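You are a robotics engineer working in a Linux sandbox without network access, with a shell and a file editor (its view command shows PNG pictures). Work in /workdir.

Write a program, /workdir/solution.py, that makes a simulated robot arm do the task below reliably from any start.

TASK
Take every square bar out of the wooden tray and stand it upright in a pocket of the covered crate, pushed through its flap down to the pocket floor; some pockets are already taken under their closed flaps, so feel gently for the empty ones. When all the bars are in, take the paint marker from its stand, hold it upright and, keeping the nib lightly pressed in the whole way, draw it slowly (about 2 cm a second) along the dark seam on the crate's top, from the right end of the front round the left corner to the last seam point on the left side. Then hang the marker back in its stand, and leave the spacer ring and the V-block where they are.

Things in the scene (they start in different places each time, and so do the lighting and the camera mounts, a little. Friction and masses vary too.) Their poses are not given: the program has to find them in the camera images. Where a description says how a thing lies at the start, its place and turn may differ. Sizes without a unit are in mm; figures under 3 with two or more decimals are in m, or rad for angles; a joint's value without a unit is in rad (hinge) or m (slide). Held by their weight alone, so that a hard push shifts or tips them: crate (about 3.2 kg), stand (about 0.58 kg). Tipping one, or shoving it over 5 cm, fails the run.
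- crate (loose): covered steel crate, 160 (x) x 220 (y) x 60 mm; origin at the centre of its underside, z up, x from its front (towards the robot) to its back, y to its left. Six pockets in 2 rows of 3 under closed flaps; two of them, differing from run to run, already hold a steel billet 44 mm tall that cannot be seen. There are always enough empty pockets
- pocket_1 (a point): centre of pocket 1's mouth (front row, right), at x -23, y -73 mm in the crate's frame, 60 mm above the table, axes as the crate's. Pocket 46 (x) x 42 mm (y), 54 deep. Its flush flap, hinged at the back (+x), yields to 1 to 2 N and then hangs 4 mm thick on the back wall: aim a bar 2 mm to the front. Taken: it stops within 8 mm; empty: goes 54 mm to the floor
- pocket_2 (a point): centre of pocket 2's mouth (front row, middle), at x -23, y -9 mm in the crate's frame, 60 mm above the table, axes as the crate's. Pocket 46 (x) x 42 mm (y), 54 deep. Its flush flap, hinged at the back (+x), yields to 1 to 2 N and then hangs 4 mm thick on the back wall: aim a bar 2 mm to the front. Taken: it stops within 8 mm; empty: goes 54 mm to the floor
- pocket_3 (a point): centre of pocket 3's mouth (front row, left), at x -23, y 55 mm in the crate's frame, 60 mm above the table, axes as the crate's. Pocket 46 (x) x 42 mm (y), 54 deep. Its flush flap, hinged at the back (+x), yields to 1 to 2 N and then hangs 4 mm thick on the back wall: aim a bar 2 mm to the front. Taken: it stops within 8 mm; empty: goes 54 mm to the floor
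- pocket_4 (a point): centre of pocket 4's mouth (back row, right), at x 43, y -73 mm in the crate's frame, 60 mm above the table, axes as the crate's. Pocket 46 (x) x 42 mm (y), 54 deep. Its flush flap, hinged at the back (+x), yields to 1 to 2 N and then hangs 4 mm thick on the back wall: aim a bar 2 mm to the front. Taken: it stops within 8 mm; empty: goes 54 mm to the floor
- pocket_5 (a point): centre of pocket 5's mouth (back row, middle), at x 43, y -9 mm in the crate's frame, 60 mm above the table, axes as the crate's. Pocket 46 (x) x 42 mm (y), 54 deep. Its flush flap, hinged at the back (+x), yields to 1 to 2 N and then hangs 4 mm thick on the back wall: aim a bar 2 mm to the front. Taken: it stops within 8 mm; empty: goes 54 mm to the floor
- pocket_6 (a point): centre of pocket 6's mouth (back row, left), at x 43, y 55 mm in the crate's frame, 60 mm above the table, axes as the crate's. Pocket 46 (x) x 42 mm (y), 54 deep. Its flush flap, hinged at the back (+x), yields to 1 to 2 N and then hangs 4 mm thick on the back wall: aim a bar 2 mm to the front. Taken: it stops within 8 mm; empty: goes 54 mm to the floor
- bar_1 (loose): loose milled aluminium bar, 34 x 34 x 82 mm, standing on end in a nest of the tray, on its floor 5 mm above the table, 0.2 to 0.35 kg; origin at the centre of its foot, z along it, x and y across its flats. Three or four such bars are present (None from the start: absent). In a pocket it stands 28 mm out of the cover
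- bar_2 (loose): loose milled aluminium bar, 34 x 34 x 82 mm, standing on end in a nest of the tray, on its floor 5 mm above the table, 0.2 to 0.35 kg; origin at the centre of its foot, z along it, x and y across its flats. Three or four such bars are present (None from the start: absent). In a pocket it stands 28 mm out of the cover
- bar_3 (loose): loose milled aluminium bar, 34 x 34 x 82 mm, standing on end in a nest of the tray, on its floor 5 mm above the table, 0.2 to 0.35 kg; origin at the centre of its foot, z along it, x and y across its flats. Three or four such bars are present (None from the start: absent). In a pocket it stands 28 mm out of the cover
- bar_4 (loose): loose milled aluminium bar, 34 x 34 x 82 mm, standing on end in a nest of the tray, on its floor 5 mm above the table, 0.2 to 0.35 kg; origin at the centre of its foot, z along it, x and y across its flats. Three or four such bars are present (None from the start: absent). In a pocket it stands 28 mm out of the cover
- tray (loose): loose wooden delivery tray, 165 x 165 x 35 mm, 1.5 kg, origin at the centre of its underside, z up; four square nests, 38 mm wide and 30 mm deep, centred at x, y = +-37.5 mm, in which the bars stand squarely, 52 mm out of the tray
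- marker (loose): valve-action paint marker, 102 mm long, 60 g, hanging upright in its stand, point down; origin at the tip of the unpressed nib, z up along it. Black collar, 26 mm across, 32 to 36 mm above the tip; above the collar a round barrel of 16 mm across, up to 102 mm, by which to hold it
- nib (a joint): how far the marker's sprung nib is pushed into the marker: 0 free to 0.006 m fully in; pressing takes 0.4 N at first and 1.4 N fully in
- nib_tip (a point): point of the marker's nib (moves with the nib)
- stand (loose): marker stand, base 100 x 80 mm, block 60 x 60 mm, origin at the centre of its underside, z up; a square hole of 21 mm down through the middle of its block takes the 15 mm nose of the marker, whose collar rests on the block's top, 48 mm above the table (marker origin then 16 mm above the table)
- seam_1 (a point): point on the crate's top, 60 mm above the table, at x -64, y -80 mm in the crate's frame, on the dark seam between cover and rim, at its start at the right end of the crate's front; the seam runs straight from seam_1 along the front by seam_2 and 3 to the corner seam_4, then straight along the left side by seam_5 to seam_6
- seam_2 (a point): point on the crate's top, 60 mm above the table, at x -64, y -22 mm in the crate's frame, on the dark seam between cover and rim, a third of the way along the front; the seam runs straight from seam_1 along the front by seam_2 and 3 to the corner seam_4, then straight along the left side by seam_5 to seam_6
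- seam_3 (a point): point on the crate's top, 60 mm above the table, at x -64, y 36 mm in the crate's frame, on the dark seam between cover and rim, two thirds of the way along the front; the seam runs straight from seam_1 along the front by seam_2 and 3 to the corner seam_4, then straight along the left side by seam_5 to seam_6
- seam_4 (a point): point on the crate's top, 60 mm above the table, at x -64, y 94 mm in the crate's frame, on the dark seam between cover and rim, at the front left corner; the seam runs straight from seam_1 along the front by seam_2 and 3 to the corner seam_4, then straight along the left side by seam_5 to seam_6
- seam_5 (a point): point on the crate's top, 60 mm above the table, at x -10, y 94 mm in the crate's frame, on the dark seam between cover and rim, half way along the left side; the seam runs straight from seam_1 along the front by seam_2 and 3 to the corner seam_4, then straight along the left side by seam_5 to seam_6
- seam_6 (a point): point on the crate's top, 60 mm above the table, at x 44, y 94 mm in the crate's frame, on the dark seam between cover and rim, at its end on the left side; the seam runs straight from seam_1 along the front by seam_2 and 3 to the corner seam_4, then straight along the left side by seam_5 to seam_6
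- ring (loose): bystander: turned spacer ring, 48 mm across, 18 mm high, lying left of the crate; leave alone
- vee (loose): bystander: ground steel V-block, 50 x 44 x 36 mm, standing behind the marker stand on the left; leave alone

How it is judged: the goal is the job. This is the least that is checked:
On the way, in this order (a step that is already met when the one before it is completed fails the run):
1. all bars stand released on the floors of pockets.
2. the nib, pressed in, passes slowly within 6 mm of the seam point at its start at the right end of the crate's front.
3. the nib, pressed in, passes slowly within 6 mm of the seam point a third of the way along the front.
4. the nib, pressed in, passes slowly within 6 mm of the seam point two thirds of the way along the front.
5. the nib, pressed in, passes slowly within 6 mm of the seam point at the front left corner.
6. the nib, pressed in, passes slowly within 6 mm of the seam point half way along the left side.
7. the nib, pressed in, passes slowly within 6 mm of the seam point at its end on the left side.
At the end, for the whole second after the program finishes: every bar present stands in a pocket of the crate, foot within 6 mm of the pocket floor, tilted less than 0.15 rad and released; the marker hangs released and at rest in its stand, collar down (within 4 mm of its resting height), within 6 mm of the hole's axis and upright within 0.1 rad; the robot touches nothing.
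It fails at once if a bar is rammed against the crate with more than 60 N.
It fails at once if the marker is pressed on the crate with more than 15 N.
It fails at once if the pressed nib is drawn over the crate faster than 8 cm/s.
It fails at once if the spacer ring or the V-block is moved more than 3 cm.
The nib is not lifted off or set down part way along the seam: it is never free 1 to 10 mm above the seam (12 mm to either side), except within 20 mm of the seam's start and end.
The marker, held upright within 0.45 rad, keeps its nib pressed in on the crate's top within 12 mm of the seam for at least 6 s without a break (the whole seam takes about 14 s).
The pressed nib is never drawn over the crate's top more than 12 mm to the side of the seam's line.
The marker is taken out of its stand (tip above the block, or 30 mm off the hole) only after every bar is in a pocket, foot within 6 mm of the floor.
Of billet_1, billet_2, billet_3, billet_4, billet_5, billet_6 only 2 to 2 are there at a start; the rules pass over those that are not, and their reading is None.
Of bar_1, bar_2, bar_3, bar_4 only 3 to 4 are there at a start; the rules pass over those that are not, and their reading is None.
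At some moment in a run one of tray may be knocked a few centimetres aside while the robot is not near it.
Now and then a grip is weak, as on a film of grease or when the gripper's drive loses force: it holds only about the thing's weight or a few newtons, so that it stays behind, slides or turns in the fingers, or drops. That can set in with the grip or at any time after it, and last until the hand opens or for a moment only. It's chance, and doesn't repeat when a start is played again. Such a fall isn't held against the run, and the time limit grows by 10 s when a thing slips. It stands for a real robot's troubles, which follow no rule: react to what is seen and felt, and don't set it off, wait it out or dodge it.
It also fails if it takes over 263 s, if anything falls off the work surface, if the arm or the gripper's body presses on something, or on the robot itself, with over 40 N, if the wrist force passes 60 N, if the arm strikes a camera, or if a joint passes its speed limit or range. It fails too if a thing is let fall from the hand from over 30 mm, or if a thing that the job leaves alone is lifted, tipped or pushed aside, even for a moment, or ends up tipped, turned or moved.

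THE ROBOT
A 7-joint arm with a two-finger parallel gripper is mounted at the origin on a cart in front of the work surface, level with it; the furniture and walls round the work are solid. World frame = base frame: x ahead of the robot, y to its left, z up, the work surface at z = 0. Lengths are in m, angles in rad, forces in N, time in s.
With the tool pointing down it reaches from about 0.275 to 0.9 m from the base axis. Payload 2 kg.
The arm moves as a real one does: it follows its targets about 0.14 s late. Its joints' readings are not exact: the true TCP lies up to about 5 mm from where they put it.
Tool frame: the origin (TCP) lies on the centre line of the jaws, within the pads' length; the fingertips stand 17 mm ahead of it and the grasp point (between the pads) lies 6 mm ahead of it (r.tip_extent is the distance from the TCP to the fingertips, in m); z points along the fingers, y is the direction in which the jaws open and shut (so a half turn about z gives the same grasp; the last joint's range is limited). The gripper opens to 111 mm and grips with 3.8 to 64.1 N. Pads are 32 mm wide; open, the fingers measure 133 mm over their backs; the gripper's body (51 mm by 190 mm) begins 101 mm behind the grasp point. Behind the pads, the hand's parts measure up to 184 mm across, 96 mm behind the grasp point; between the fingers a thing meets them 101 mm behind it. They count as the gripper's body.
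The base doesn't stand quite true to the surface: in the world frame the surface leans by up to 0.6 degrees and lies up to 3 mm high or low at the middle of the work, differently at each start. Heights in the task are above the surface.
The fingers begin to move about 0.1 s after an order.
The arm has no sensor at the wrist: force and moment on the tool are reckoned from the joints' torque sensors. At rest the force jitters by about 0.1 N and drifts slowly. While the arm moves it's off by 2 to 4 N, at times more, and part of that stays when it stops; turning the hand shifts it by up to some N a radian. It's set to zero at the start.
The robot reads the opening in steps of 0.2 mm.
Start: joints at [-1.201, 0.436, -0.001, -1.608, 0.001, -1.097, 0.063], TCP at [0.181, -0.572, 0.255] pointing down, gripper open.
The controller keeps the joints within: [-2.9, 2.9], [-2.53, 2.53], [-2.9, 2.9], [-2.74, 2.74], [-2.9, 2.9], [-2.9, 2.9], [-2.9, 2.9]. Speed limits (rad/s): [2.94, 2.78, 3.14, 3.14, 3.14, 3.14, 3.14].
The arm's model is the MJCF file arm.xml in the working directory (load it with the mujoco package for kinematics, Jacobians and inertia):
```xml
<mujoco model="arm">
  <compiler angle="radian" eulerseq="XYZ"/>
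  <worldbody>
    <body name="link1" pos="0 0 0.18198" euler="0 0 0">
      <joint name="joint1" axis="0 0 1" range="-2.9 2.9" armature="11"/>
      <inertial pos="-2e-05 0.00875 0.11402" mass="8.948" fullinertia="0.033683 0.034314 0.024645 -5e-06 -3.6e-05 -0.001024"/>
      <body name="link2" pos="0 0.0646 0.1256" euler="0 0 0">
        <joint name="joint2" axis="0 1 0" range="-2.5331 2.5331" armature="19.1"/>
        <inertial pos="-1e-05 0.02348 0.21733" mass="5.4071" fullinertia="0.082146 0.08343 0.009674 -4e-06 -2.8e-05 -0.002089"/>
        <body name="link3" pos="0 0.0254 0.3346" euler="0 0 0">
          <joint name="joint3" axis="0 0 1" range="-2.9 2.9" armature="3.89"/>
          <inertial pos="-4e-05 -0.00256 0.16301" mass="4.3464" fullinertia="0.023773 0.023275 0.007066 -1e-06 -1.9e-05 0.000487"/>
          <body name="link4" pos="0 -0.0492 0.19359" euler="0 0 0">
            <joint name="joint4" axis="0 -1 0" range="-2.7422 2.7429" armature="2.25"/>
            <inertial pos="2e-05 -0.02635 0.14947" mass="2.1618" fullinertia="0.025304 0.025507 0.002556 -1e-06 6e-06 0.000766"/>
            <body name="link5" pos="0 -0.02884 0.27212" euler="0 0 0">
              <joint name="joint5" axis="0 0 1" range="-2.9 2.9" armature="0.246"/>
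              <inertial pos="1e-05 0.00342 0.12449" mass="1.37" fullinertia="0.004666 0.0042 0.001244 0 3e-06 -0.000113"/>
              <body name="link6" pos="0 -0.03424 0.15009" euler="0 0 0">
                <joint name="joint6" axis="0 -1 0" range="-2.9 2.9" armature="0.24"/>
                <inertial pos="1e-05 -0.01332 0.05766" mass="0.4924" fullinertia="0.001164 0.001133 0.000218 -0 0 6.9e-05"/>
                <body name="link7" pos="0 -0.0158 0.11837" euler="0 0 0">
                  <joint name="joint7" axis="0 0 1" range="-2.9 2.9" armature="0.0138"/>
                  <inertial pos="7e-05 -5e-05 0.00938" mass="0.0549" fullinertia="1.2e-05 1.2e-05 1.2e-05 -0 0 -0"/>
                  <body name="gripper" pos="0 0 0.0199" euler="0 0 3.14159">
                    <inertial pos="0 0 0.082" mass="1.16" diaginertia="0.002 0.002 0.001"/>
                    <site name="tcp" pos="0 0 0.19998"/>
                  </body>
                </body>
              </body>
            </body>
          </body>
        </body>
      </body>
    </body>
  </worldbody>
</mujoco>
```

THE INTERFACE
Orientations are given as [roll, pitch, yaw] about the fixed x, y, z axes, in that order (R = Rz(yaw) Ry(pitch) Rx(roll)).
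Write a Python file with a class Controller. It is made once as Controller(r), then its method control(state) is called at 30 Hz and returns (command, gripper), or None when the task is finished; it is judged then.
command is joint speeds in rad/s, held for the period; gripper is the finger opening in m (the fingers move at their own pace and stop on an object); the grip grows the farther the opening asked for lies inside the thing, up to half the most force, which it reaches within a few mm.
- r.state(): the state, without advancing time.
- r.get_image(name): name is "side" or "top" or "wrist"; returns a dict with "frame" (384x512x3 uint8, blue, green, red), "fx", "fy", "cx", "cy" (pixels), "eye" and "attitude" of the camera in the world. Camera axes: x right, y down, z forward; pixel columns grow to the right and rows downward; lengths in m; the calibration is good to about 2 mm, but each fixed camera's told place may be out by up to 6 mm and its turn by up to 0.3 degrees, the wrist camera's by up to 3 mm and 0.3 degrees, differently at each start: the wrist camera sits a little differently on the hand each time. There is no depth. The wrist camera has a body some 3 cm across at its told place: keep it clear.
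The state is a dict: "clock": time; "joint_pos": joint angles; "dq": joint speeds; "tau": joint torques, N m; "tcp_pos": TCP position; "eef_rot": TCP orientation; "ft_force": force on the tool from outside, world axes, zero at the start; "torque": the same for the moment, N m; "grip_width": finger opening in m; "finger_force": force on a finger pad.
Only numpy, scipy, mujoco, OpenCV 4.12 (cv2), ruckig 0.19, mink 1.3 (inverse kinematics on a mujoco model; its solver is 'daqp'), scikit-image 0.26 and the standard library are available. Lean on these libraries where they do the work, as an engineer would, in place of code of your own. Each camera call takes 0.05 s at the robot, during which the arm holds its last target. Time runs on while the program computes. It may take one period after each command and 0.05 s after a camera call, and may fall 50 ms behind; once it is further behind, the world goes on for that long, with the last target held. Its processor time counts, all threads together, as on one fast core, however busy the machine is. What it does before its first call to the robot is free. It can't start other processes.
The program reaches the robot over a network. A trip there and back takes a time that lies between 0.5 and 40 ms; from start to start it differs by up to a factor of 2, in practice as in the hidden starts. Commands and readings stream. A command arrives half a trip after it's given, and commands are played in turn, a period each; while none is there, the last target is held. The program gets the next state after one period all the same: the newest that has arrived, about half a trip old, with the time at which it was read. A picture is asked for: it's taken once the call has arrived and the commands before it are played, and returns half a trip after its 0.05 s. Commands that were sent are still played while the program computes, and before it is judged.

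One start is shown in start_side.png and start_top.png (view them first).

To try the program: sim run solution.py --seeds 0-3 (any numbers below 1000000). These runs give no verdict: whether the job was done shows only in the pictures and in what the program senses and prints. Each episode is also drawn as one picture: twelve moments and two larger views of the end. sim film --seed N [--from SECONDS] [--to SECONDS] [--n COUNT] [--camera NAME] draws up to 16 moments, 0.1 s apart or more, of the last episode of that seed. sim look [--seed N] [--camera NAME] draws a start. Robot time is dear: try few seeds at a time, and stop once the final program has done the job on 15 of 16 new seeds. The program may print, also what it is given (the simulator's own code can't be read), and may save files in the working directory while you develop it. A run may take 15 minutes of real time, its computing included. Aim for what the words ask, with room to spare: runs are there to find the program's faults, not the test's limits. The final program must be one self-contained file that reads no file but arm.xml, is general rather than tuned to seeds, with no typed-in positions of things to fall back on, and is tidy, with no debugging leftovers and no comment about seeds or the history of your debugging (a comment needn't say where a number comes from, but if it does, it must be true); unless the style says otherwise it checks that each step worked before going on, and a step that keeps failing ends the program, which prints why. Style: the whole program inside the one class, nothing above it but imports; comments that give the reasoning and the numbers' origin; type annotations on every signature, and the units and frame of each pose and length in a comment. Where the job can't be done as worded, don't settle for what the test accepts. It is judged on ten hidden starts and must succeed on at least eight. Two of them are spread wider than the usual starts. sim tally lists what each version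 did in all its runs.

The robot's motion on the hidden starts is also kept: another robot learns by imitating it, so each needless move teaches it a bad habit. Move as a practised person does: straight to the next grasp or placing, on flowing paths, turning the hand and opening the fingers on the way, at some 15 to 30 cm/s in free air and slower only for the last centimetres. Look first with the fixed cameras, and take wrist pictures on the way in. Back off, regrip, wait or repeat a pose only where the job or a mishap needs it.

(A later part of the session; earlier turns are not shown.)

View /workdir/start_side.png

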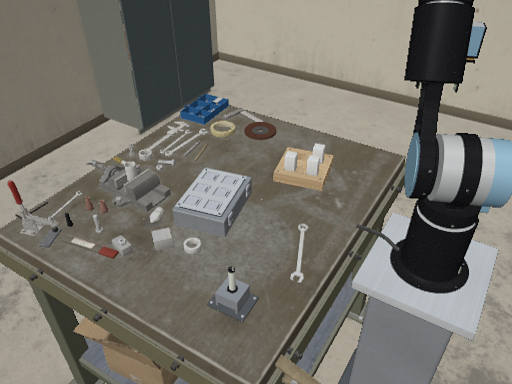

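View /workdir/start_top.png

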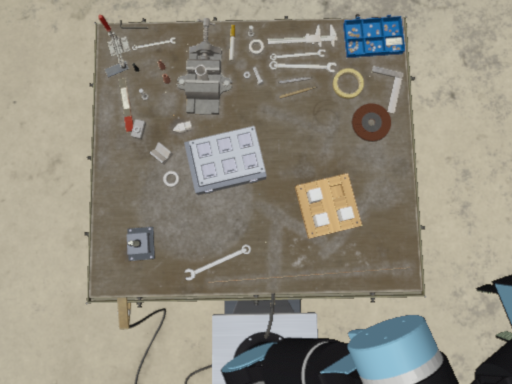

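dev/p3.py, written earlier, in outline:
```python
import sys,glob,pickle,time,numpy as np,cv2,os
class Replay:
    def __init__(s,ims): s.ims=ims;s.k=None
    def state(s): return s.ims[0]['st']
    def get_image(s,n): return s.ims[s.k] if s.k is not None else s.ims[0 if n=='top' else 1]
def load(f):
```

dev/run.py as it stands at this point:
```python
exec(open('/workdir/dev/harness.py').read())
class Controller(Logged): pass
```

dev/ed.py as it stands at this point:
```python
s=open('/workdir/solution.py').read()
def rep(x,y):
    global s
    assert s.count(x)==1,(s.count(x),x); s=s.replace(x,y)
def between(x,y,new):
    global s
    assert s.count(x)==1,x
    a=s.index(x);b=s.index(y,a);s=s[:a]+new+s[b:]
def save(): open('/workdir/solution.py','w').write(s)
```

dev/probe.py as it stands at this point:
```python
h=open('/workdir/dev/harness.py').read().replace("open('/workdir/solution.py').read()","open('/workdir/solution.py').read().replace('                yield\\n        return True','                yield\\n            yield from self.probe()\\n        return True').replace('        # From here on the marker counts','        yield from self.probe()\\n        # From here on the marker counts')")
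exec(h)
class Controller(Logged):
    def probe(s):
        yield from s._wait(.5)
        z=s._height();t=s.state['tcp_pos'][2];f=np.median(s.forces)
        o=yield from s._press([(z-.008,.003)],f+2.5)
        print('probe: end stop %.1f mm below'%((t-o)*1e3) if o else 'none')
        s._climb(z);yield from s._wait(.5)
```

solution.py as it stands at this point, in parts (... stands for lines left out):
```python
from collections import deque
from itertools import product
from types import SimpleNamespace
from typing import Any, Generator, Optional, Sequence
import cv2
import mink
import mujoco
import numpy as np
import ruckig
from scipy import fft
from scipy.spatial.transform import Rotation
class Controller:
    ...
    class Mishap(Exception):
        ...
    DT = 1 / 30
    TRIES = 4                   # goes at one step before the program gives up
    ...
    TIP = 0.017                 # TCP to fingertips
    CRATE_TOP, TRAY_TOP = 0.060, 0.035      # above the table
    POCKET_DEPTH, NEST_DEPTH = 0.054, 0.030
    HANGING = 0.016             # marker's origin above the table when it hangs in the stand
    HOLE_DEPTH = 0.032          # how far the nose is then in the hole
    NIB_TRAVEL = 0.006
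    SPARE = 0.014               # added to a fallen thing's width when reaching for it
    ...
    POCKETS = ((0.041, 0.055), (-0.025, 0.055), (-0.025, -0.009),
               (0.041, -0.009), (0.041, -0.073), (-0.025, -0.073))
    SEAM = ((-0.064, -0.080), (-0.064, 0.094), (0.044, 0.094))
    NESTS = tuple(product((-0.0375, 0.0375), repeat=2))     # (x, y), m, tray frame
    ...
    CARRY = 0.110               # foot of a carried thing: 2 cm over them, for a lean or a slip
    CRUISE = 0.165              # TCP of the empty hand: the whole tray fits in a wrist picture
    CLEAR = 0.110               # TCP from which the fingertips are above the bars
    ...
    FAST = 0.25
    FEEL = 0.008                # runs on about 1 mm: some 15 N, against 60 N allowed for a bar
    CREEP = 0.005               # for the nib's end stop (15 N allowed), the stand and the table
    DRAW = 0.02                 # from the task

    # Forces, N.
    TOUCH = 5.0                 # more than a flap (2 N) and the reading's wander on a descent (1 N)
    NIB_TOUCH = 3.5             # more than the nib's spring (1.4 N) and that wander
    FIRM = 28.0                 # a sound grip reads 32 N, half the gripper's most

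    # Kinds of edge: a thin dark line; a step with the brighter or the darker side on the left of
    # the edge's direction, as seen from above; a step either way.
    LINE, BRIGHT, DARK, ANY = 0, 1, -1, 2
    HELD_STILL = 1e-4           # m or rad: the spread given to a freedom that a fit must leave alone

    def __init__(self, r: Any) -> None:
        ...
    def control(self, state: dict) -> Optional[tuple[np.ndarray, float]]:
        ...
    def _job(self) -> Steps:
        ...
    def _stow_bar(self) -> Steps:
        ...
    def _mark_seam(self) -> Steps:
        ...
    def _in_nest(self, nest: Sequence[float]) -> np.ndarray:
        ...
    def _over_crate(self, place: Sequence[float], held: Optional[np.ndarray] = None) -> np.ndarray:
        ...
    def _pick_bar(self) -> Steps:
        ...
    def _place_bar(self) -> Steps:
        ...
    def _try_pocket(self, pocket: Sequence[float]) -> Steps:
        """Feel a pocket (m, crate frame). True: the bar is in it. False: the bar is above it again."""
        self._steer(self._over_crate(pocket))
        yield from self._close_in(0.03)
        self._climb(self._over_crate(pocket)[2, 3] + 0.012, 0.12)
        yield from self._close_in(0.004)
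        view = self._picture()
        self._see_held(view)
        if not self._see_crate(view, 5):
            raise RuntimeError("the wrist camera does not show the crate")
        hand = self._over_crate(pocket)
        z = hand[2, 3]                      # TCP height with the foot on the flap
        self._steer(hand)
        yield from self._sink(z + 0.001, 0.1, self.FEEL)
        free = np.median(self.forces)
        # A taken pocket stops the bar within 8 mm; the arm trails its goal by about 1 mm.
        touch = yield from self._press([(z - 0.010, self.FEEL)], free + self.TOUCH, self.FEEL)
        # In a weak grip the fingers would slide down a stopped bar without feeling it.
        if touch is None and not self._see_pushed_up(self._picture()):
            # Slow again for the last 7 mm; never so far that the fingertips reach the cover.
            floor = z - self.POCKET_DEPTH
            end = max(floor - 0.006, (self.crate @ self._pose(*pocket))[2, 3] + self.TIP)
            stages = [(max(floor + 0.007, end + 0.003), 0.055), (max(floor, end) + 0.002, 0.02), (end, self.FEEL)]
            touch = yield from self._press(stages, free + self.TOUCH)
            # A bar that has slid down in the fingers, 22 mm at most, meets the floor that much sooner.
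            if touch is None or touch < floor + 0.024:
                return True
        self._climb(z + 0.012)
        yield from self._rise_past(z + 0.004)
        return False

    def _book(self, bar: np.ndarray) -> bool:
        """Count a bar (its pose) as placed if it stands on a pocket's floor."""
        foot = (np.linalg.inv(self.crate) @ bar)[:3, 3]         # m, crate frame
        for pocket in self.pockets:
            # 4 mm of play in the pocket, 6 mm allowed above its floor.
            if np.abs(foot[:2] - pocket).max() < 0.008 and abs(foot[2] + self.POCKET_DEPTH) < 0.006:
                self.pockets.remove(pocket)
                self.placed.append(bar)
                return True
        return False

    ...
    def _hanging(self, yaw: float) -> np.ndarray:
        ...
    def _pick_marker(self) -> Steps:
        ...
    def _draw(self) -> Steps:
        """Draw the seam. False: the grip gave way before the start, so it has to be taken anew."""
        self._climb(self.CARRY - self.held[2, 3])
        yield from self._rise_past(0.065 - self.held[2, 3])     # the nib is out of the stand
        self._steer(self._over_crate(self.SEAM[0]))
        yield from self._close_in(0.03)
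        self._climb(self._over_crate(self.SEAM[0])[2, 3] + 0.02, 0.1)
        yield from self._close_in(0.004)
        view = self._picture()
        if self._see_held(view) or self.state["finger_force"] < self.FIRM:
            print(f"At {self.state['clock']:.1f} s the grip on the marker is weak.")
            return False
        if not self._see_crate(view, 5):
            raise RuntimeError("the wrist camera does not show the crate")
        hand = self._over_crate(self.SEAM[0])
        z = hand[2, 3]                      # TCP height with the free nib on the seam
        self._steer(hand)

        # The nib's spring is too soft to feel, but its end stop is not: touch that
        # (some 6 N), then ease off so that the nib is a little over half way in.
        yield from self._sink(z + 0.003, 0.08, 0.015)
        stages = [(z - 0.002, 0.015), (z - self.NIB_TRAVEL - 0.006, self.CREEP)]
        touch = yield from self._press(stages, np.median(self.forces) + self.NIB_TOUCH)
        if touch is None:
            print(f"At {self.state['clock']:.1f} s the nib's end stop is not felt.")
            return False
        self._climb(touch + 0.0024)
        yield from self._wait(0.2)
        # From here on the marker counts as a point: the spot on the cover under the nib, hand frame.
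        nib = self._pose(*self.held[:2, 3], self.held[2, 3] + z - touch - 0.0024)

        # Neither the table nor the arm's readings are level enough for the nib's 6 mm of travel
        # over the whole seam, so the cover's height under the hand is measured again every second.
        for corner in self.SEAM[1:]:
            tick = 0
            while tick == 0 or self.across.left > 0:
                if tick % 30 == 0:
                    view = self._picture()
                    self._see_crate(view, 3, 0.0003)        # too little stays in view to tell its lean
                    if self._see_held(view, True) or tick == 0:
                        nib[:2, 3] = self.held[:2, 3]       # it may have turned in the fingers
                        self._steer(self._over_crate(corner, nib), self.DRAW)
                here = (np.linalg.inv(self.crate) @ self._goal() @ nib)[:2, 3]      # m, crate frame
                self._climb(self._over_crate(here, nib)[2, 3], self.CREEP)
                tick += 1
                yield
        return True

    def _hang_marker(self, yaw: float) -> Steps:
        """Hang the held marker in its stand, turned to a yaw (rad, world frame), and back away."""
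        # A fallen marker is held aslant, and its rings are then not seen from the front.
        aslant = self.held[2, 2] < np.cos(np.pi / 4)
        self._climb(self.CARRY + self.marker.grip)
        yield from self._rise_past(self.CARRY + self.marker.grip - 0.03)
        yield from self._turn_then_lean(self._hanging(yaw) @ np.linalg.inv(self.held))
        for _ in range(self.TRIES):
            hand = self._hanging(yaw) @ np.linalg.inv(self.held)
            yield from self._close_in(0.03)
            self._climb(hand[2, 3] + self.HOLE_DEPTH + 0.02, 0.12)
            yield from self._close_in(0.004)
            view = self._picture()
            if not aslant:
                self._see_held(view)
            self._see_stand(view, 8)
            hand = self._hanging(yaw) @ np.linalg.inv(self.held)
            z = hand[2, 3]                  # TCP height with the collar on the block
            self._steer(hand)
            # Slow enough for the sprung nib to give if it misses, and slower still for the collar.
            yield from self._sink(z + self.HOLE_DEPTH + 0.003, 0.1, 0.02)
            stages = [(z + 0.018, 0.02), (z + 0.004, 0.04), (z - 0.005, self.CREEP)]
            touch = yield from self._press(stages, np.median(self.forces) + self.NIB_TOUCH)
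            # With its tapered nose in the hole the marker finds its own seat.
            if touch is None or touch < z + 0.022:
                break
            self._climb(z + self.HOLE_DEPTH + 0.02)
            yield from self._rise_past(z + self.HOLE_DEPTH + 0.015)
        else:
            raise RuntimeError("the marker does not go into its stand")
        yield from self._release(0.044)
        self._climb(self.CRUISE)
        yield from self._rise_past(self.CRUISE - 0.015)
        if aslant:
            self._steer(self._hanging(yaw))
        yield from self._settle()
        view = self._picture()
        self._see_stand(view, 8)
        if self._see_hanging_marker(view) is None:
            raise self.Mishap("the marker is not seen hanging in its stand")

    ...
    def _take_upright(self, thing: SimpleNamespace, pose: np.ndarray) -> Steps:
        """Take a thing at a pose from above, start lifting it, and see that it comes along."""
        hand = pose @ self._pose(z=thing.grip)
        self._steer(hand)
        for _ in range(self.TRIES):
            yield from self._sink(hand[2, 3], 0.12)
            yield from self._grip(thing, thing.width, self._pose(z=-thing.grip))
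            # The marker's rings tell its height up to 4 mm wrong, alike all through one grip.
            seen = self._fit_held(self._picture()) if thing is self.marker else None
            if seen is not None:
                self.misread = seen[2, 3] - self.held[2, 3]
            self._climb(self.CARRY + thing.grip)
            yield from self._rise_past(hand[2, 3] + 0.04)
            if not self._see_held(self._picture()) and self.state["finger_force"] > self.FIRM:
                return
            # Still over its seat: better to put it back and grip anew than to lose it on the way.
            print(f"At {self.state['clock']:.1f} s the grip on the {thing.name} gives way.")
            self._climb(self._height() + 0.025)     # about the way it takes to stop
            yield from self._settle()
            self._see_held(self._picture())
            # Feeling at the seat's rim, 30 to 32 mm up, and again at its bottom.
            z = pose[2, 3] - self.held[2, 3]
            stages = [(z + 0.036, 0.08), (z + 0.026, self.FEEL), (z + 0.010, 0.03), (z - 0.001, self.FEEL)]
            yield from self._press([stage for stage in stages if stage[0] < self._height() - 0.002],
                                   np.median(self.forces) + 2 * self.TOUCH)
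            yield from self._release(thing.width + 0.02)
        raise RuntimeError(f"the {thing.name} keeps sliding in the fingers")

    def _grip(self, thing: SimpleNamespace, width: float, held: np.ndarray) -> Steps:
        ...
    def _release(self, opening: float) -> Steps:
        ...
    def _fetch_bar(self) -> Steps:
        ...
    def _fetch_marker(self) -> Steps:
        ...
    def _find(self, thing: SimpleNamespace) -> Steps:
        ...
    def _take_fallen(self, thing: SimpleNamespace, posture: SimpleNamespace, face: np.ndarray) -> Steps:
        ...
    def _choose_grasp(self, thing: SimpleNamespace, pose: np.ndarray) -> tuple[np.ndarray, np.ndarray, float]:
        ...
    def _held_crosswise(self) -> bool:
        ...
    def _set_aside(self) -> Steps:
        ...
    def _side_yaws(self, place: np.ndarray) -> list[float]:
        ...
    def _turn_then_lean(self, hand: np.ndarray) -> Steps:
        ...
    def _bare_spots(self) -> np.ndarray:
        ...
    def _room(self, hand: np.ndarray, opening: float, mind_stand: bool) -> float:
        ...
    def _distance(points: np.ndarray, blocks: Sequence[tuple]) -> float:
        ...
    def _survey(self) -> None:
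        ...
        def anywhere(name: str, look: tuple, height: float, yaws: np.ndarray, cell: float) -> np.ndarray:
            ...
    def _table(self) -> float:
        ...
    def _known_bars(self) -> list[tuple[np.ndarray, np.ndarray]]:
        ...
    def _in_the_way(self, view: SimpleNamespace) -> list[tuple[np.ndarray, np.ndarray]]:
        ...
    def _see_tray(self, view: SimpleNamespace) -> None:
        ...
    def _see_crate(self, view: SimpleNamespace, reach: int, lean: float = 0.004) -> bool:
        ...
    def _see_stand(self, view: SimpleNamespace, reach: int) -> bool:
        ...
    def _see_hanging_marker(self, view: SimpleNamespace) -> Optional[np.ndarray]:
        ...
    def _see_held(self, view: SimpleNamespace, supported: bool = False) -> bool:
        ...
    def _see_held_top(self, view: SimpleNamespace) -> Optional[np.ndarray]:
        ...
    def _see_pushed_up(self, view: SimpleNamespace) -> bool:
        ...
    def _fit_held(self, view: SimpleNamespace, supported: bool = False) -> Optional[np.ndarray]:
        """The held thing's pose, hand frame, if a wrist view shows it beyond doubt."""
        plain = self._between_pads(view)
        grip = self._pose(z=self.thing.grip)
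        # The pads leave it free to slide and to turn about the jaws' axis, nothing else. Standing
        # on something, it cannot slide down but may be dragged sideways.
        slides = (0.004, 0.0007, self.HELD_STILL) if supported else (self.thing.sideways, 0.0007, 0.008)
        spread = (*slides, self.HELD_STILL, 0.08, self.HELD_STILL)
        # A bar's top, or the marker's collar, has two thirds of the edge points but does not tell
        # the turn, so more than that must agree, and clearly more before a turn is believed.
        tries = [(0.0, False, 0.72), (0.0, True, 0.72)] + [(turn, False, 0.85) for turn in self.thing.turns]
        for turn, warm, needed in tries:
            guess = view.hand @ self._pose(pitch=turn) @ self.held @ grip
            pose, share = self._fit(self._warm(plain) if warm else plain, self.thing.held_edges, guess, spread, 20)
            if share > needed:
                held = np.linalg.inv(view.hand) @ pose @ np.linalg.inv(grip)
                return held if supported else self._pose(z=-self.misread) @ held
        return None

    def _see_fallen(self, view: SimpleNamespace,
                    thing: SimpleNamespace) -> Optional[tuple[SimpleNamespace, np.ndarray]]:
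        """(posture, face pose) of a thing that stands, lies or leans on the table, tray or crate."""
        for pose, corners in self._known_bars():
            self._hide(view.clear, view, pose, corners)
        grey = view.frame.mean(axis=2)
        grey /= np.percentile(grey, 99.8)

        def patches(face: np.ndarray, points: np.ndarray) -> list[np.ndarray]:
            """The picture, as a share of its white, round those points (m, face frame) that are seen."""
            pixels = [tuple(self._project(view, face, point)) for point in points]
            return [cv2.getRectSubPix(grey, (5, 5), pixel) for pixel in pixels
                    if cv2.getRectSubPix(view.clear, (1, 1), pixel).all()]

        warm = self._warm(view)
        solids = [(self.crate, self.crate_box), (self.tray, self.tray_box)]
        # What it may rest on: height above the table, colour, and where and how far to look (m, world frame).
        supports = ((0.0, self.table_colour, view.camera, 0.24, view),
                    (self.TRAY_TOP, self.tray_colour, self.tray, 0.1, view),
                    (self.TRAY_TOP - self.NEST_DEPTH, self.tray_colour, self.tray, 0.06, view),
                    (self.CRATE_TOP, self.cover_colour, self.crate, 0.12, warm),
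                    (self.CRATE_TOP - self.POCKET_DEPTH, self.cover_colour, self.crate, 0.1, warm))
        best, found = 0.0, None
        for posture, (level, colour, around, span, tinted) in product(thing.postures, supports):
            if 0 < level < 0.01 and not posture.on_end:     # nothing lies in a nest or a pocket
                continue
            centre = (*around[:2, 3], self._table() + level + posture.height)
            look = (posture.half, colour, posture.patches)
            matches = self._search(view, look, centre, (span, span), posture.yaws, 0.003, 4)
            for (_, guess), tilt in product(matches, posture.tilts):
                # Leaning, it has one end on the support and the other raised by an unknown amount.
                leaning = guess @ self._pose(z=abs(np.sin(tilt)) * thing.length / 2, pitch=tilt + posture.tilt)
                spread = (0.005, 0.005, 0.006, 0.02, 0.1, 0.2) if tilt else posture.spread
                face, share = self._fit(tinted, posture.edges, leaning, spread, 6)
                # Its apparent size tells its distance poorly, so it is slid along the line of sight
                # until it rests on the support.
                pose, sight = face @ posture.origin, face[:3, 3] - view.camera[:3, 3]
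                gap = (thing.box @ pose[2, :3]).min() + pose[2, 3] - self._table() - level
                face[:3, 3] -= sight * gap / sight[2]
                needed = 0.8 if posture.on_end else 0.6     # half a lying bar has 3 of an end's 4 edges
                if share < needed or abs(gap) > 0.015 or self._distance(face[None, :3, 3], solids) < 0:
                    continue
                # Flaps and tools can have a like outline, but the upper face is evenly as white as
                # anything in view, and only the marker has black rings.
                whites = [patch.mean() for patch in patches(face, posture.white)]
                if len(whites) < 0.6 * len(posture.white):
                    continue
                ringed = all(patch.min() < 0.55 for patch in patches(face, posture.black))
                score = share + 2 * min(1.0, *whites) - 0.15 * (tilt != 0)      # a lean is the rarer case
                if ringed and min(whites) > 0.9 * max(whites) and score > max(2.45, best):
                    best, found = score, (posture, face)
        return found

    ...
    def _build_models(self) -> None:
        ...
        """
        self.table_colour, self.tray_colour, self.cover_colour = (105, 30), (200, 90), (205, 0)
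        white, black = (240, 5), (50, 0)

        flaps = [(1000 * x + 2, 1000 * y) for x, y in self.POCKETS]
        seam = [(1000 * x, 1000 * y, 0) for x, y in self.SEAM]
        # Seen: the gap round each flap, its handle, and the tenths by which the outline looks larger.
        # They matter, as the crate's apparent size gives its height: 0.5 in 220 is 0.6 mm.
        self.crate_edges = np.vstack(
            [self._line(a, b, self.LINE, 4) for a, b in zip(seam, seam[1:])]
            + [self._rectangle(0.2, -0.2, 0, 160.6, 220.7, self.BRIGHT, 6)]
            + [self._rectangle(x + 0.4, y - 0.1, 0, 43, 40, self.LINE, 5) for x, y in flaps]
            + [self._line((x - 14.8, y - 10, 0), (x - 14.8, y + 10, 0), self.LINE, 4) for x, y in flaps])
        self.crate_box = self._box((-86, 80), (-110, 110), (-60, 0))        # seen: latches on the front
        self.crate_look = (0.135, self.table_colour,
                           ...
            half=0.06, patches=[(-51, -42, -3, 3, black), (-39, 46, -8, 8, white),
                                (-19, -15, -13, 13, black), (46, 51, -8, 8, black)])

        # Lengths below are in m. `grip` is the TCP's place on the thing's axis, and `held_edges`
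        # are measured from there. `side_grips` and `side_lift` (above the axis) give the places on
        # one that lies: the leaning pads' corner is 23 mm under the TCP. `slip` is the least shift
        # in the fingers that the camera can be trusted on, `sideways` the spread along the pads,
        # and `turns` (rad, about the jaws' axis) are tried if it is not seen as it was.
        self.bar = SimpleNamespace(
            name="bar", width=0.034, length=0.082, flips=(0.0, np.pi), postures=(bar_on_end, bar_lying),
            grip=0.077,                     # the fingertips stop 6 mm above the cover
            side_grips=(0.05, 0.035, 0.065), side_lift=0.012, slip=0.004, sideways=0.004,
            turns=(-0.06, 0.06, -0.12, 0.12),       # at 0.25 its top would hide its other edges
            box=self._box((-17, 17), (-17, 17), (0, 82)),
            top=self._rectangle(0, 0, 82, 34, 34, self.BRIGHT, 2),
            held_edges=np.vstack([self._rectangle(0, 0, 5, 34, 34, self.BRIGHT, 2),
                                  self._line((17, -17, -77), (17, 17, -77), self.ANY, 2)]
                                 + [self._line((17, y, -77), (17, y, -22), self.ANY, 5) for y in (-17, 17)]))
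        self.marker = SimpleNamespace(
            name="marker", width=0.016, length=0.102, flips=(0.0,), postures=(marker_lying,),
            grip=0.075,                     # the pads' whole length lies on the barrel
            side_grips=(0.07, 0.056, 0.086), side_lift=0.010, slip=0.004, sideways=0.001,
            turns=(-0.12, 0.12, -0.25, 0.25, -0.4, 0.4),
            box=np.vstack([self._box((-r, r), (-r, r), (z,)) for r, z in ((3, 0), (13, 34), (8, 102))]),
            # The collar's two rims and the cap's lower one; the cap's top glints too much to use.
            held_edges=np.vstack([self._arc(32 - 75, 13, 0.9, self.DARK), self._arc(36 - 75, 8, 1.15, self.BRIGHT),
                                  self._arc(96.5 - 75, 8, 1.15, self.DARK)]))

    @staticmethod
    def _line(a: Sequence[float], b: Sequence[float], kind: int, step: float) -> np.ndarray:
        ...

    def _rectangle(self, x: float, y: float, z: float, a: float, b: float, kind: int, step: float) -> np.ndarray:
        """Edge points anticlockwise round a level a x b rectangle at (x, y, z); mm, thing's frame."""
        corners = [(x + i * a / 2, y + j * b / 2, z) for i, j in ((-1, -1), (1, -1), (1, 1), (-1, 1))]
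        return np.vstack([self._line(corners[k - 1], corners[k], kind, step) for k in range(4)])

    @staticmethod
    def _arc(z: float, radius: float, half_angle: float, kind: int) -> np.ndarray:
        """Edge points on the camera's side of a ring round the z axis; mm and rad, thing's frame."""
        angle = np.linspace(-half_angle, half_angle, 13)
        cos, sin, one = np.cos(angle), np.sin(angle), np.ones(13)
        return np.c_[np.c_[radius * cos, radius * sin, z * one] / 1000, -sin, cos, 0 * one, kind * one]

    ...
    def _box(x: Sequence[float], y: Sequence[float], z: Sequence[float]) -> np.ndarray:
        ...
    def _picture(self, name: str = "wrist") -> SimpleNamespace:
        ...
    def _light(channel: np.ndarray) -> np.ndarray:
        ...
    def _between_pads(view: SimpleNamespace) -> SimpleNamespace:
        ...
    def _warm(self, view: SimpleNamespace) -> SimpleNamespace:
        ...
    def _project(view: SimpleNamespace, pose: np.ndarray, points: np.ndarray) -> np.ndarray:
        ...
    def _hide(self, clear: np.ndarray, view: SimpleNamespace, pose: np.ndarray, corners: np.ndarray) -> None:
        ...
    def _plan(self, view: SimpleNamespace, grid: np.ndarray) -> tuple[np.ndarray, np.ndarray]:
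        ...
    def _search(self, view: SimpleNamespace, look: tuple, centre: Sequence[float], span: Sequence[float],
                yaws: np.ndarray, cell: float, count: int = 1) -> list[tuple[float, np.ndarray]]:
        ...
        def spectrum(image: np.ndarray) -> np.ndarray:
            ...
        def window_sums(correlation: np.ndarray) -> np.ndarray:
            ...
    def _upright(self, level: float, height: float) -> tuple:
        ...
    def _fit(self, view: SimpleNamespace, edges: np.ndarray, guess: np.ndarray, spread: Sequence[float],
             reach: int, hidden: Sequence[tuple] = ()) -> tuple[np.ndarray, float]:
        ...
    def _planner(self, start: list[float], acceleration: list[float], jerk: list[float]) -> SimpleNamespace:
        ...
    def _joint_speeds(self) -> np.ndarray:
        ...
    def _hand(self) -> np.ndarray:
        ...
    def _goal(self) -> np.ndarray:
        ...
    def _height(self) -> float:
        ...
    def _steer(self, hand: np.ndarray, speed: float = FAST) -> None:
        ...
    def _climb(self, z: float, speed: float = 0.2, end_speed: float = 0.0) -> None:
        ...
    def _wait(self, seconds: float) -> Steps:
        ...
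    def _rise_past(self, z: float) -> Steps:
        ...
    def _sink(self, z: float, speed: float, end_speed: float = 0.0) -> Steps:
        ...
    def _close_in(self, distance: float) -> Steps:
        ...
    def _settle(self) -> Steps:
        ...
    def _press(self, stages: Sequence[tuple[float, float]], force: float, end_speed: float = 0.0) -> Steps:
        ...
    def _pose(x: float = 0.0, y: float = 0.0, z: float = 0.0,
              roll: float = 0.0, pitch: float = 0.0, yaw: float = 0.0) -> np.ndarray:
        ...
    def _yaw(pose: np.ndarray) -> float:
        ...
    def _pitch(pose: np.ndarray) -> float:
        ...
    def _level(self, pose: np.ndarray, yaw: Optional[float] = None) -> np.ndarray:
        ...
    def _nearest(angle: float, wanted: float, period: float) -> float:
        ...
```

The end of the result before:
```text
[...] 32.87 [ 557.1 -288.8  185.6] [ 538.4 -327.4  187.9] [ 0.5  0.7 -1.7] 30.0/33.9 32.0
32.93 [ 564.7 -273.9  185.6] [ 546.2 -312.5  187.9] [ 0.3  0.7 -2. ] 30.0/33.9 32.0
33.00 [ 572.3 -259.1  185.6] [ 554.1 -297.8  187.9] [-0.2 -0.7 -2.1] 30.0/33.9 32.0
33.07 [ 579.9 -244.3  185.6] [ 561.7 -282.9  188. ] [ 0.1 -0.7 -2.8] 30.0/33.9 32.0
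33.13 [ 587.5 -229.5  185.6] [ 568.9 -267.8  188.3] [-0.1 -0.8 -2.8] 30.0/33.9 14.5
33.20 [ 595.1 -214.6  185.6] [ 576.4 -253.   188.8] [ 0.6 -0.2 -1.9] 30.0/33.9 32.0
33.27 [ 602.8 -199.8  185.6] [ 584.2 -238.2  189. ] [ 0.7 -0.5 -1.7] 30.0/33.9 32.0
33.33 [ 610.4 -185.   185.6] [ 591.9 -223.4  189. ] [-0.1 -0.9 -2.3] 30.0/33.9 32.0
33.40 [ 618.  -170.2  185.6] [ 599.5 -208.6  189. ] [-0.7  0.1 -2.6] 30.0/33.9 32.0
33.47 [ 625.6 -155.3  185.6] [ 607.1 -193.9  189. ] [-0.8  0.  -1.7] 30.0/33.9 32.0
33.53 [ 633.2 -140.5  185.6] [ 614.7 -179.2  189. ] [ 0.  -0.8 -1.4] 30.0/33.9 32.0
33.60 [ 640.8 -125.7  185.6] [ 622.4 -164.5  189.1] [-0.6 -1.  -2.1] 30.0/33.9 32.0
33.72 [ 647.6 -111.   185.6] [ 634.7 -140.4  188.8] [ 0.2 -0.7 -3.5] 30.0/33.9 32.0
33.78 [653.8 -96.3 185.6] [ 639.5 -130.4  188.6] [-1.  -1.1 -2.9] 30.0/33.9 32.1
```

```bash
cd /workdir && python - <<'E'
exec(open('dev/ed.py').read())
rep("FIRM = 28.0                 # a sound grip reads 32 N, half the gripper's most","FIRM = 31.0                 # a sound grip reads a steady 32 N, half the gripper's most")
between("        # A bar's top, or the marker's collar, has two thirds","    def _see_fallen(",'''        # A bar's top, or the marker's collar, has two thirds of the edge points but does not tell
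        # the turn, so more than that must agree, and clearly more before a turn is believed.
        tries = [(0.0, False, 0.72), (0.0, True, 0.72)] + [(turn, False, 0.85) for turn in self.thing.turns]
        for turn, warm, needed in tries:
            guess = view.hand @ self._pose(pitch=turn) @ self.held @ grip
            pose, share = self._fit(self._warm(plain) if warm else plain, self.thing.held_edges, guess, spread, 20)
            if share > needed:
                held = np.linalg.inv(view.hand) @ pose @ np.linalg.inv(grip)
                return held if supported else self._pose(z=-self.misread) @ held
        return self._fit_turned_marker(plain) if self.thing is self.marker else None

    def _fit_turned_marker(self, view: SimpleNamespace) -> Optional[np.ndarray]:
        """The held marker's pose, hand frame, taking it to have only turned about the pads' middle.

        Turned 0.25 rad, its cap hides all but the collar's rim. That is the first dark arc met
        when coming from the camera's side, in steps (rad) of about 3 pixels.
        """
        grip = self._pose(z=self.marker.grip)
        slide = self._pose(z=self.marker.grip - np.linalg.norm(self.held[:3, 3]))
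        spread = (self.HELD_STILL, 0.0007, self.HELD_STILL, self.HELD_STILL, 0.05, self.HELD_STILL)
        for turn in np.arange(-0.4, 0.41, 0.05):
            pose, share = self._fit(view, self.marker.rim, view.hand @ self._pose(pitch=turn) @ slide, spread, 1)
            if share > 0.85:
                return np.linalg.inv(view.hand) @ pose @ np.linalg.inv(grip)
        return None

''')
rep('''            turns=(-0.12, 0.12, -0.25, 0.25, -0.4, 0.4),
''','''            turns=(), rim=self._arc(32 - 75, 13, 0.55, self.DARK, 35),
''')
rep('''    def _arc(z: float, radius: float, half_angle: float, kind: int) -> np.ndarray:''','''    def _arc(z: float, radius: float, half_angle: float, kind: int, count: int = 13) -> np.ndarray:''')
rep('''half_angle, 13)
        cos, sin, one = np.cos(angle), np.sin(angle), np.ones(13)''','''half_angle, count)
        cos, sin, one = np.cos(angle), np.sin(angle), np.ones(count)''')
rep('''            # With its tapered nose in the hole the marker finds its own seat.
            if touch is None or touch < z + 0.022:''','''            # Held aslant it may jam early, but with its tapered nose in the hole it finds its own seat.
            if touch is None or touch < z + (0.022 if aslant else 0.01):''')
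between("        for corner in self.SEAM[1:]:","        return True\n\n    def _hang",'''        for corner in self.SEAM[1:]:
            tick = 0
            while tick == 0 or self.across.left > 0:
                here = (np.linalg.inv(self.crate) @ self._goal() @ nib)[:2, 3]      # m, crate frame
                # Drawn across the jaws' axis, as it is on the left side, a weakly held marker
                # is dragged round in the fingers; drawn along that axis it cannot be.
                if self.state["finger_force"] < self.FIRM and corner == self.SEAM[-1] and self._yaw(nib) == 0:
                    print(f"At {self.state['clock']:.1f} s the grip on the marker is weak.")
                    nib, tick = nib @ self._pose(yaw=np.pi / 2), 0
                    self._steer(self._over_crate(here, nib), self.DRAW)
                    yield from self._settle()
                if tick % 30 == 0:
                    view = self._picture()
                    self._see_crate(view, 3, 0.0003)        # too little stays in view to tell its lean
                    if self._see_held(view, True) or tick == 0:
                        nib[:2, 3] = self.held[:2, 3]       # it may have turned in the fingers
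                        self._steer(self._over_crate(corner, nib), self.DRAW)
                self._climb(self._over_crate(here, nib)[2, 3], self.CREEP)
                tick += 1
                yield
''')
save()
E
cat > dev/p18.py <<'E'
import sys;sys.path.insert(0,'dev')
from p3 import *
c,view,ims,txt,log=load('223240840');c.thing=c.marker;c.held=c._pose(z=-.075);c.misread=-.0006
for k in range(43,51):
    v=view(k);t=time.process_time();o=c._see_held(v,k<50);print(k,o,show(c.held),'%.0f ms'%(1e3*(time.process_time()-t)),c.txt[-1].split('q=')[1][:4])
# false alarms of the scan on upright markers
for f in sorted(glob.glob('data/r_22[123]*'))[2:]:
    c,view,ims,txt,log=load(f[7:-4]);c.thing=c.marker;o=[]
    for k,im in enumerate(ims):
        if im['held'] is not None and im['st']['grip_width']<.02 and im['held'][2,2]>.99:
            c.held=im['held'];h=c._fit_turned_marker(c._between_pads(view(k)));o.append('-' if h is None else '%.0f'%show(h)[4])
    print(f[7:-4],' '.join(o))
E
python dev/p18.py
```

```text
43 False [  0.   0. -75.   0.   0.   0.] 8 ms 0.95
44 False [  0.   0. -75.   0.   0.   0.] 8 ms 0.92
45 True [-11.3   0.  -74.1   0.    8.6  -0. ] 80 ms 1.00
46 True [-17.6  -0.1 -72.9  -0.   13.6   0. ] 100 ms 1.00
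47 False [-17.6  -0.1 -72.9  -0.   13.6   0. ] 102 ms 1.00
48 False [-17.6  -0.1 -72.9  -0.   13.6   0. ] 104 ms 1.00
49 False [-17.6  -0.1 -72.9  -0.   13.6   0. ] 162 ms 1.00
50 False [-17.6  -0.1 -72.9  -0.   13.6   0. ] 164 ms 1.00
221436310 - -1 -1 -1 -1 -1 -1 -1 -1 -1 -1 -1 -1 -1 -1 -1 -1 -2
221440611 - -1 -1 -1 -1 -1 -1 -1 -1 -1 -1 -1 -1 -1 -1 -1 -1 -
221469292 - -2 -2 -2 -2 -2 -2 -2 -2 -2 -2 -2 -2 -2 -2 -2 -2 -
221714285 - - 0 0 0 0 0 0 0 0 0 0 0 0 0 0 0 0 -0
221719831 -0 -0 -0 -0 0 0 0 0 0 0 0 0 -0 0 0 0 0 0 -1
221745187 -3 - -2 -2 -2 -2 -2 -2 -2 -2 -2 -2 -3 -2 -2 -2 -2 -2 -3
221754408 -1 -1 -1 - -1 -1 -1 -1 -1 -1 -1 -1 -1 -1 -1 -1 -1 -1 -1 -1 -1
221929106 -1 -2 -1 -1 -1 -1 -1 -1 -1 -1 -1 -1 -1 -1 -1 -1 -1 -1 -2
221950937 -0 -0 0 0 0 0 0 0 0 0 0 0 0 0 0 0 0 0 -
221958190 -1 - -1 -1 -1 -1 -1 -1 -1 -1 -1 -1 -1 -1 -1 -1 -1 -1 -
222214545 -1 -1 -1 -0 -0 -0 -0 -0 -0 -0 -0 -0 -0 -0 -0 -0 -0 -0 -1
222215600 1 0 0 1 1 1 1 1 1 1 1 1 1 1 1 1 1 1 0
222219425 -0 - -0 0 0 0 0 0 0 0 0 0 -0 0 0 0 0 0 -0
222767280 3 3 3 3 3 3 3 3 3 3 3 3 3 3 3 3 3 3 2
223240840 -1 - -1 -1 - -1 -1 -2 -2 -2 -2 -2 -2 -2 -2 -2 9 14 14 14 14 14
223297992 -1 - -1 -1 - -1 -1 -2 -1 -1 - -1 -0 -0 -0 -0 -0 -0 -0 -0 -0 -1 -1 -0 -0 -0 -0 -1
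```

```bash
cd /workdir && python - <<'E'
exec(open('dev/ed.py').read())
rep('''        grip = self._pose(z=self.marker.grip)
        slide = self._pose(z=self.marker.grip - np.linalg.norm(self.held[:3, 3]))
''','''        slide = self.marker.grip - np.linalg.norm(self.held[:3, 3])         # m, marker frame
''')
rep('''            pose, share = self._fit(view, self.marker.rim, view.hand @ self._pose(pitch=turn) @ slide, spread, 1)
            if share > 0.85:
                return np.linalg.inv(view.hand) @ pose @ np.linalg.inv(grip)
''','''            guess = view.hand @ self._pose(pitch=turn) @ self._pose(z=slide + self.misread)
            pose, share = self._fit(view, self.marker.rim, guess, spread, 1)
            if share > 0.85:
                return np.linalg.inv(view.hand) @ pose @ self._pose(z=-self.marker.grip - self.misread)
''')
save()
E
sed -i "s/c.thing=c.marker;o=\[\]/c.thing=c.marker;o=[];first=True/; s/c.held=im\['held'\];h=/c.held=im['held']\n            if first: c.misread=0;c.misread=c._fit_held(view(k))[2,3]-c.held[2,3];first=False\n            h=/" dev/p18.py; python dev/p18.py
cat > dev/weak.py <<'E'
h=open('/workdir/dev/harness.py').read().replace("open('/workdir/solution.py').read()","open('/workdir/solution.py').read().replace('                yield\\n        return True','                yield\\n        yield from self.probe()\\n        return True')")
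exec(h)
class Controller(Logged):
    t0=None
    def _draw(s):
        s.t0=s.state['clock'];o=yield from super()._draw();s.t0=None;return o
    def control(s,st):
        if s.t0 and st['clock']>s.t0+(10 if len(s.placed)==3 else 15.5): st=dict(st,finger_force=29.)
        return super().control(st)
    def probe(s):
        yield from s._wait(.5)
        z=s._height();t=s.state['tcp_pos'][2];f=np.median(s.forces)
        print('nib at',(np.linalg.inv(s.crate)@s._hand()@s.held)[:3,3]*1e3)
        o=yield from s._press([(z-.008,.003)],f+2.5)
        print('probe: end stop %.1f mm below'%((t-o)*1e3) if o else 'none')
E
sim run dev/weak.py --seeds 114,115
```

```text
43 False [  0.   0. -75.   0.   0.   0.] 8 ms 0.95
44 False [  0.   0. -75.   0.   0.   0.] 7 ms 0.92
45 True [-11.4   0.  -74.1   0.    8.7  -0. ] 77 ms 1.00
46 True [-17.7  -0.1 -72.9  -0.   13.7   0. ] 82 ms 1.00
47 False [-17.7  -0.1 -72.9  -0.   13.7   0. ] 99 ms 1.00
48 False [-17.7  -0.1 -72.9  -0.   13.7   0. ] 88 ms 1.00
49 False [-17.7  -0.1 -72.9  -0.   13.7   0. ] 95 ms 1.00
50 False [-17.7  -0.1 -72.9  -0.   13.7   0. ] 98 ms 1.00
221436310 - -0 -0 -0 -0 -0 -0 -0 -0 -0 -0 -0 -0 -0 -0 -0 -0 -1
221440611 - -1 -1 -1 -1 -1 -1 -1 -1 -1 -1 -1 -1 -1 -1 -1 -1 -
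221469292 - -1 -1 -1 -1 -1 -1 -0 -1 -1 -1 -1 -1 -1 -1 -1 -0 -
221714285 - - 0 0 0 0 0 0 0 0 0 0 -0 0 0 0 0 0 -0
221719831 0 0 0 0 0 0 0 0 0 0 0 0 0 0 0 0 0 1 -0
221745187 -1 - -1 -1 -1 -1 -1 -1 -1 -1 -1 -1 -1 -1 -1 -1 -1 -1 -1
221754408 -0 - -0 - -0 0 -0 -0 -0 -0 -0 -0 -0 -0 -0 -0 -0 -0 -0 -0 -0
221929106 -0 -1 -0 0 -0 -0 -0 -0 -0 -0 -0 -0 -0 -0 -0 -0 -0 -0 -1
221950937 -1 -1 -0 -0 -0 -0 -0 -0 -0 -0 -0 -0 -0 -0 -0 -0 -0 -0 -
221958190 -1 - -1 -1 -1 -1 -1 -1 -1 -1 -1 -1 -1 -1 -1 -1 -1 -1 -
222214545 -0 -0 -0 -0 -0 -0 -0 -0 -0 -0 -0 0 0 -0 -0 -0 -0 -0 -0
222215600 -0 -0 -0 0 0 0 0 0 0 0 0 0 0 0 0 0 0 0 -0
222219425 0 - 0 1 0 0 0 0 0 0 0 0 0 0 0 0 0 0 0
222767280 2 2 2 2 2 2 2 2 2 2 2 2 2 2 2 2 2 2 1
223240840 -0 - -1 -1 - -1 -0 -1 -1 -1 -1 -1 -1 -1 -1 -2 9 14 14 14 14 14
223297992 0 - 0 0 - 0 -0 -1 -0 0 - 0 0 0 0 0 0 0 0 0 0 0 0 0 0 0 0 -0
seed 114: ran (63.33 s)
  peaks (forces smoothed over 0.04 s; joint_speed as a share of its limit): {'wrist_N': 13.69, 'joint_speed': 0.35}
  printed:
    At 46.5 s the grip on the marker is weak.
    nib at [44.1 93.1 -2.6]
    probe: end stop 2.6 mm below
    Done: 3 bars stand in the crate, the seam is drawn, the marker is back.
    /workdir/data/r_223713377.pkl
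seed 115: ran (73.98 s)
  peaks (forces smoothed over 0.04 s; joint_speed as a share of its limit): {'wrist_N': 14.82, 'joint_speed': 0.35}
  printed:
    At 59.0 s the grip on the marker is weak.
    nib at [44.  93.4 -3.5]
    probe: end stop 2.6 mm below
    Done: 4 bars stand in the crate, the seam is drawn, the marker is back.
    /workdir/data/r_223752695.pkl
seed 114 drawn, picture: /workdir/pics/film_57_114.png
seed 115 drawn, picture: /workdir/pics/film_57_115.png
2 run
```

```bash
cd /workdir && awk 'length>120{print FILENAME": "FNR}' solution.py; grep -n "turns\|rim=\|\`rim" solution.py; python - <<'E'
exec(open('dev/ed.py').read())
rep('''        # and `turns` (rad, about the jaws' axis) are tried if it is not seen as it was.
''','''        # and `turns` (rad, about the jaws' axis) are tried if it is not seen as it was; for the
        # marker its collar's `rim` serves instead.
''')
rep('''        # The pads leave it free to slide and to turn''','''        # The pads leave it free to slide and to turn''')
rep('''# at 0.25 its top would hide its other edges''','''# at 0.25 its top would hide its other edges''')
rep('''        # They matter, as the crate's apparent size gives its height: 0.5 in 220 is 0.6 mm.
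''','''        # They matter, as the crate's apparent size gives its height: 0.5 in 220 is 0.6 from 250 away.
''')
rep('''# Feeling at the seat's rim, 30 to 32 mm up, and again at its bottom.''','''# Feeling at the seat's rim, 30 to 32 mm up, and again at its bottom.''')
save()
E
sed -n 395,425p solution.py; sim run solution.py --seeds 300-303
```

```text
19:    smooths the goals into a path and mink turns the path into joint speeds. The top camera finds
796:        tries = [(0.0, False, 0.72), (0.0, True, 0.72)] + [(turn, False, 0.85) for turn in self.thing.turns]
953:        # and `turns` (rad, about the jaws' axis) are tried if it is not seen as it was.
958:            turns=(-0.06, 0.06, -0.12, 0.12),       # at 0.25 its top would hide its other edges
968:            turns=(), rim=self._arc(32 - 75, 13, 0.55, self.DARK, 35),
        else:
            raise RuntimeError("the marker does not go into its stand")
        yield from self._release(0.044)
        self._climb(self.CRUISE)
        yield from self._rise_past(self.CRUISE - 0.015)
        if aslant:
            self._steer(self._hanging(yaw))
        yield from self._settle()
        view = self._picture()
        self._see_stand(view, 8)
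        if self._see_hanging_marker(view) is None:
            raise self.Mishap("the marker is not seen hanging in its stand")

    # ------------------------------------------------------------------ gripping

    def _take_upright(self, thing: SimpleNamespace, pose: np.ndarray) -> Steps:
        """Take a thing at a pose from above, start lifting it, and see that it comes along."""
        hand = pose @ self._pose(z=thing.grip)
        self._steer(hand)
        for _ in range(self.TRIES):
            yield from self._sink(hand[2, 3], 0.12)
            yield from self._grip(thing, thing.width, self._pose(z=-thing.grip))
            # The marker's rings tell its height up to 4 mm wrong, alike all through one grip.
            seen = self._fit_held(self._picture()) if thing is self.marker else None
            if seen is not None:
                self.misread = seen[2, 3] - self.held[2, 3]
            self._climb(self.CARRY + thing.grip)
            yield from self._rise_past(hand[2, 3] + 0.04)
            if not self._see_held(self._picture()) and self.state["finger_force"] > self.FIRM:
                return
            # Still over its seat: better to put it back and grip anew than to lose it on the way.
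seed 300: ran (68.51 s, 0.05 s of it while the program computed)
  peaks (forces smoothed over 0.04 s; joint_speed as a share of its limit): {'wrist_N': 14.65, 'joint_speed': 0.3}
  printed:
    Done: 4 bars stand in the crate, the seam is drawn, the marker is back.
seed 301: ran (69.68 s)
  peaks (forces smoothed over 0.04 s; joint_speed as a share of its limit): {'wrist_N': 12.26, 'joint_speed': 0.17}
  printed:
    At 3.4 s the grip on the bar gives way.
    Done: 3 bars stand in the crate, the seam is drawn, the marker is back.
seed 302: ran (68.48 s)
  peaks (forces smoothed over 0.04 s; joint_speed as a share of its limit): {'wrist_N': 22.03, 'joint_speed': 0.3}
  printed:
    Done: 4 bars stand in the crate, the seam is drawn, the marker is back.
seed 303: ran (69.52 s, 0.05 s of it while the program computed)
  peaks (forces smoothed over 0.04 s; joint_speed as a share of its limit): {'wrist_N': 23.32, 'joint_speed': 0.18}
  printed:
    Done: 4 bars stand in the crate, the seam is drawn, the marker is back.
seed 300 drawn, picture: /workdir/pics/film_61_300.png
seed 301 drawn, picture: /workdir/pics/film_61_301.png
seed 302 drawn, picture: /workdir/pics/film_61_302.png
seed 303 drawn, picture: /workdir/pics/film_61_303.png
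4 run
```

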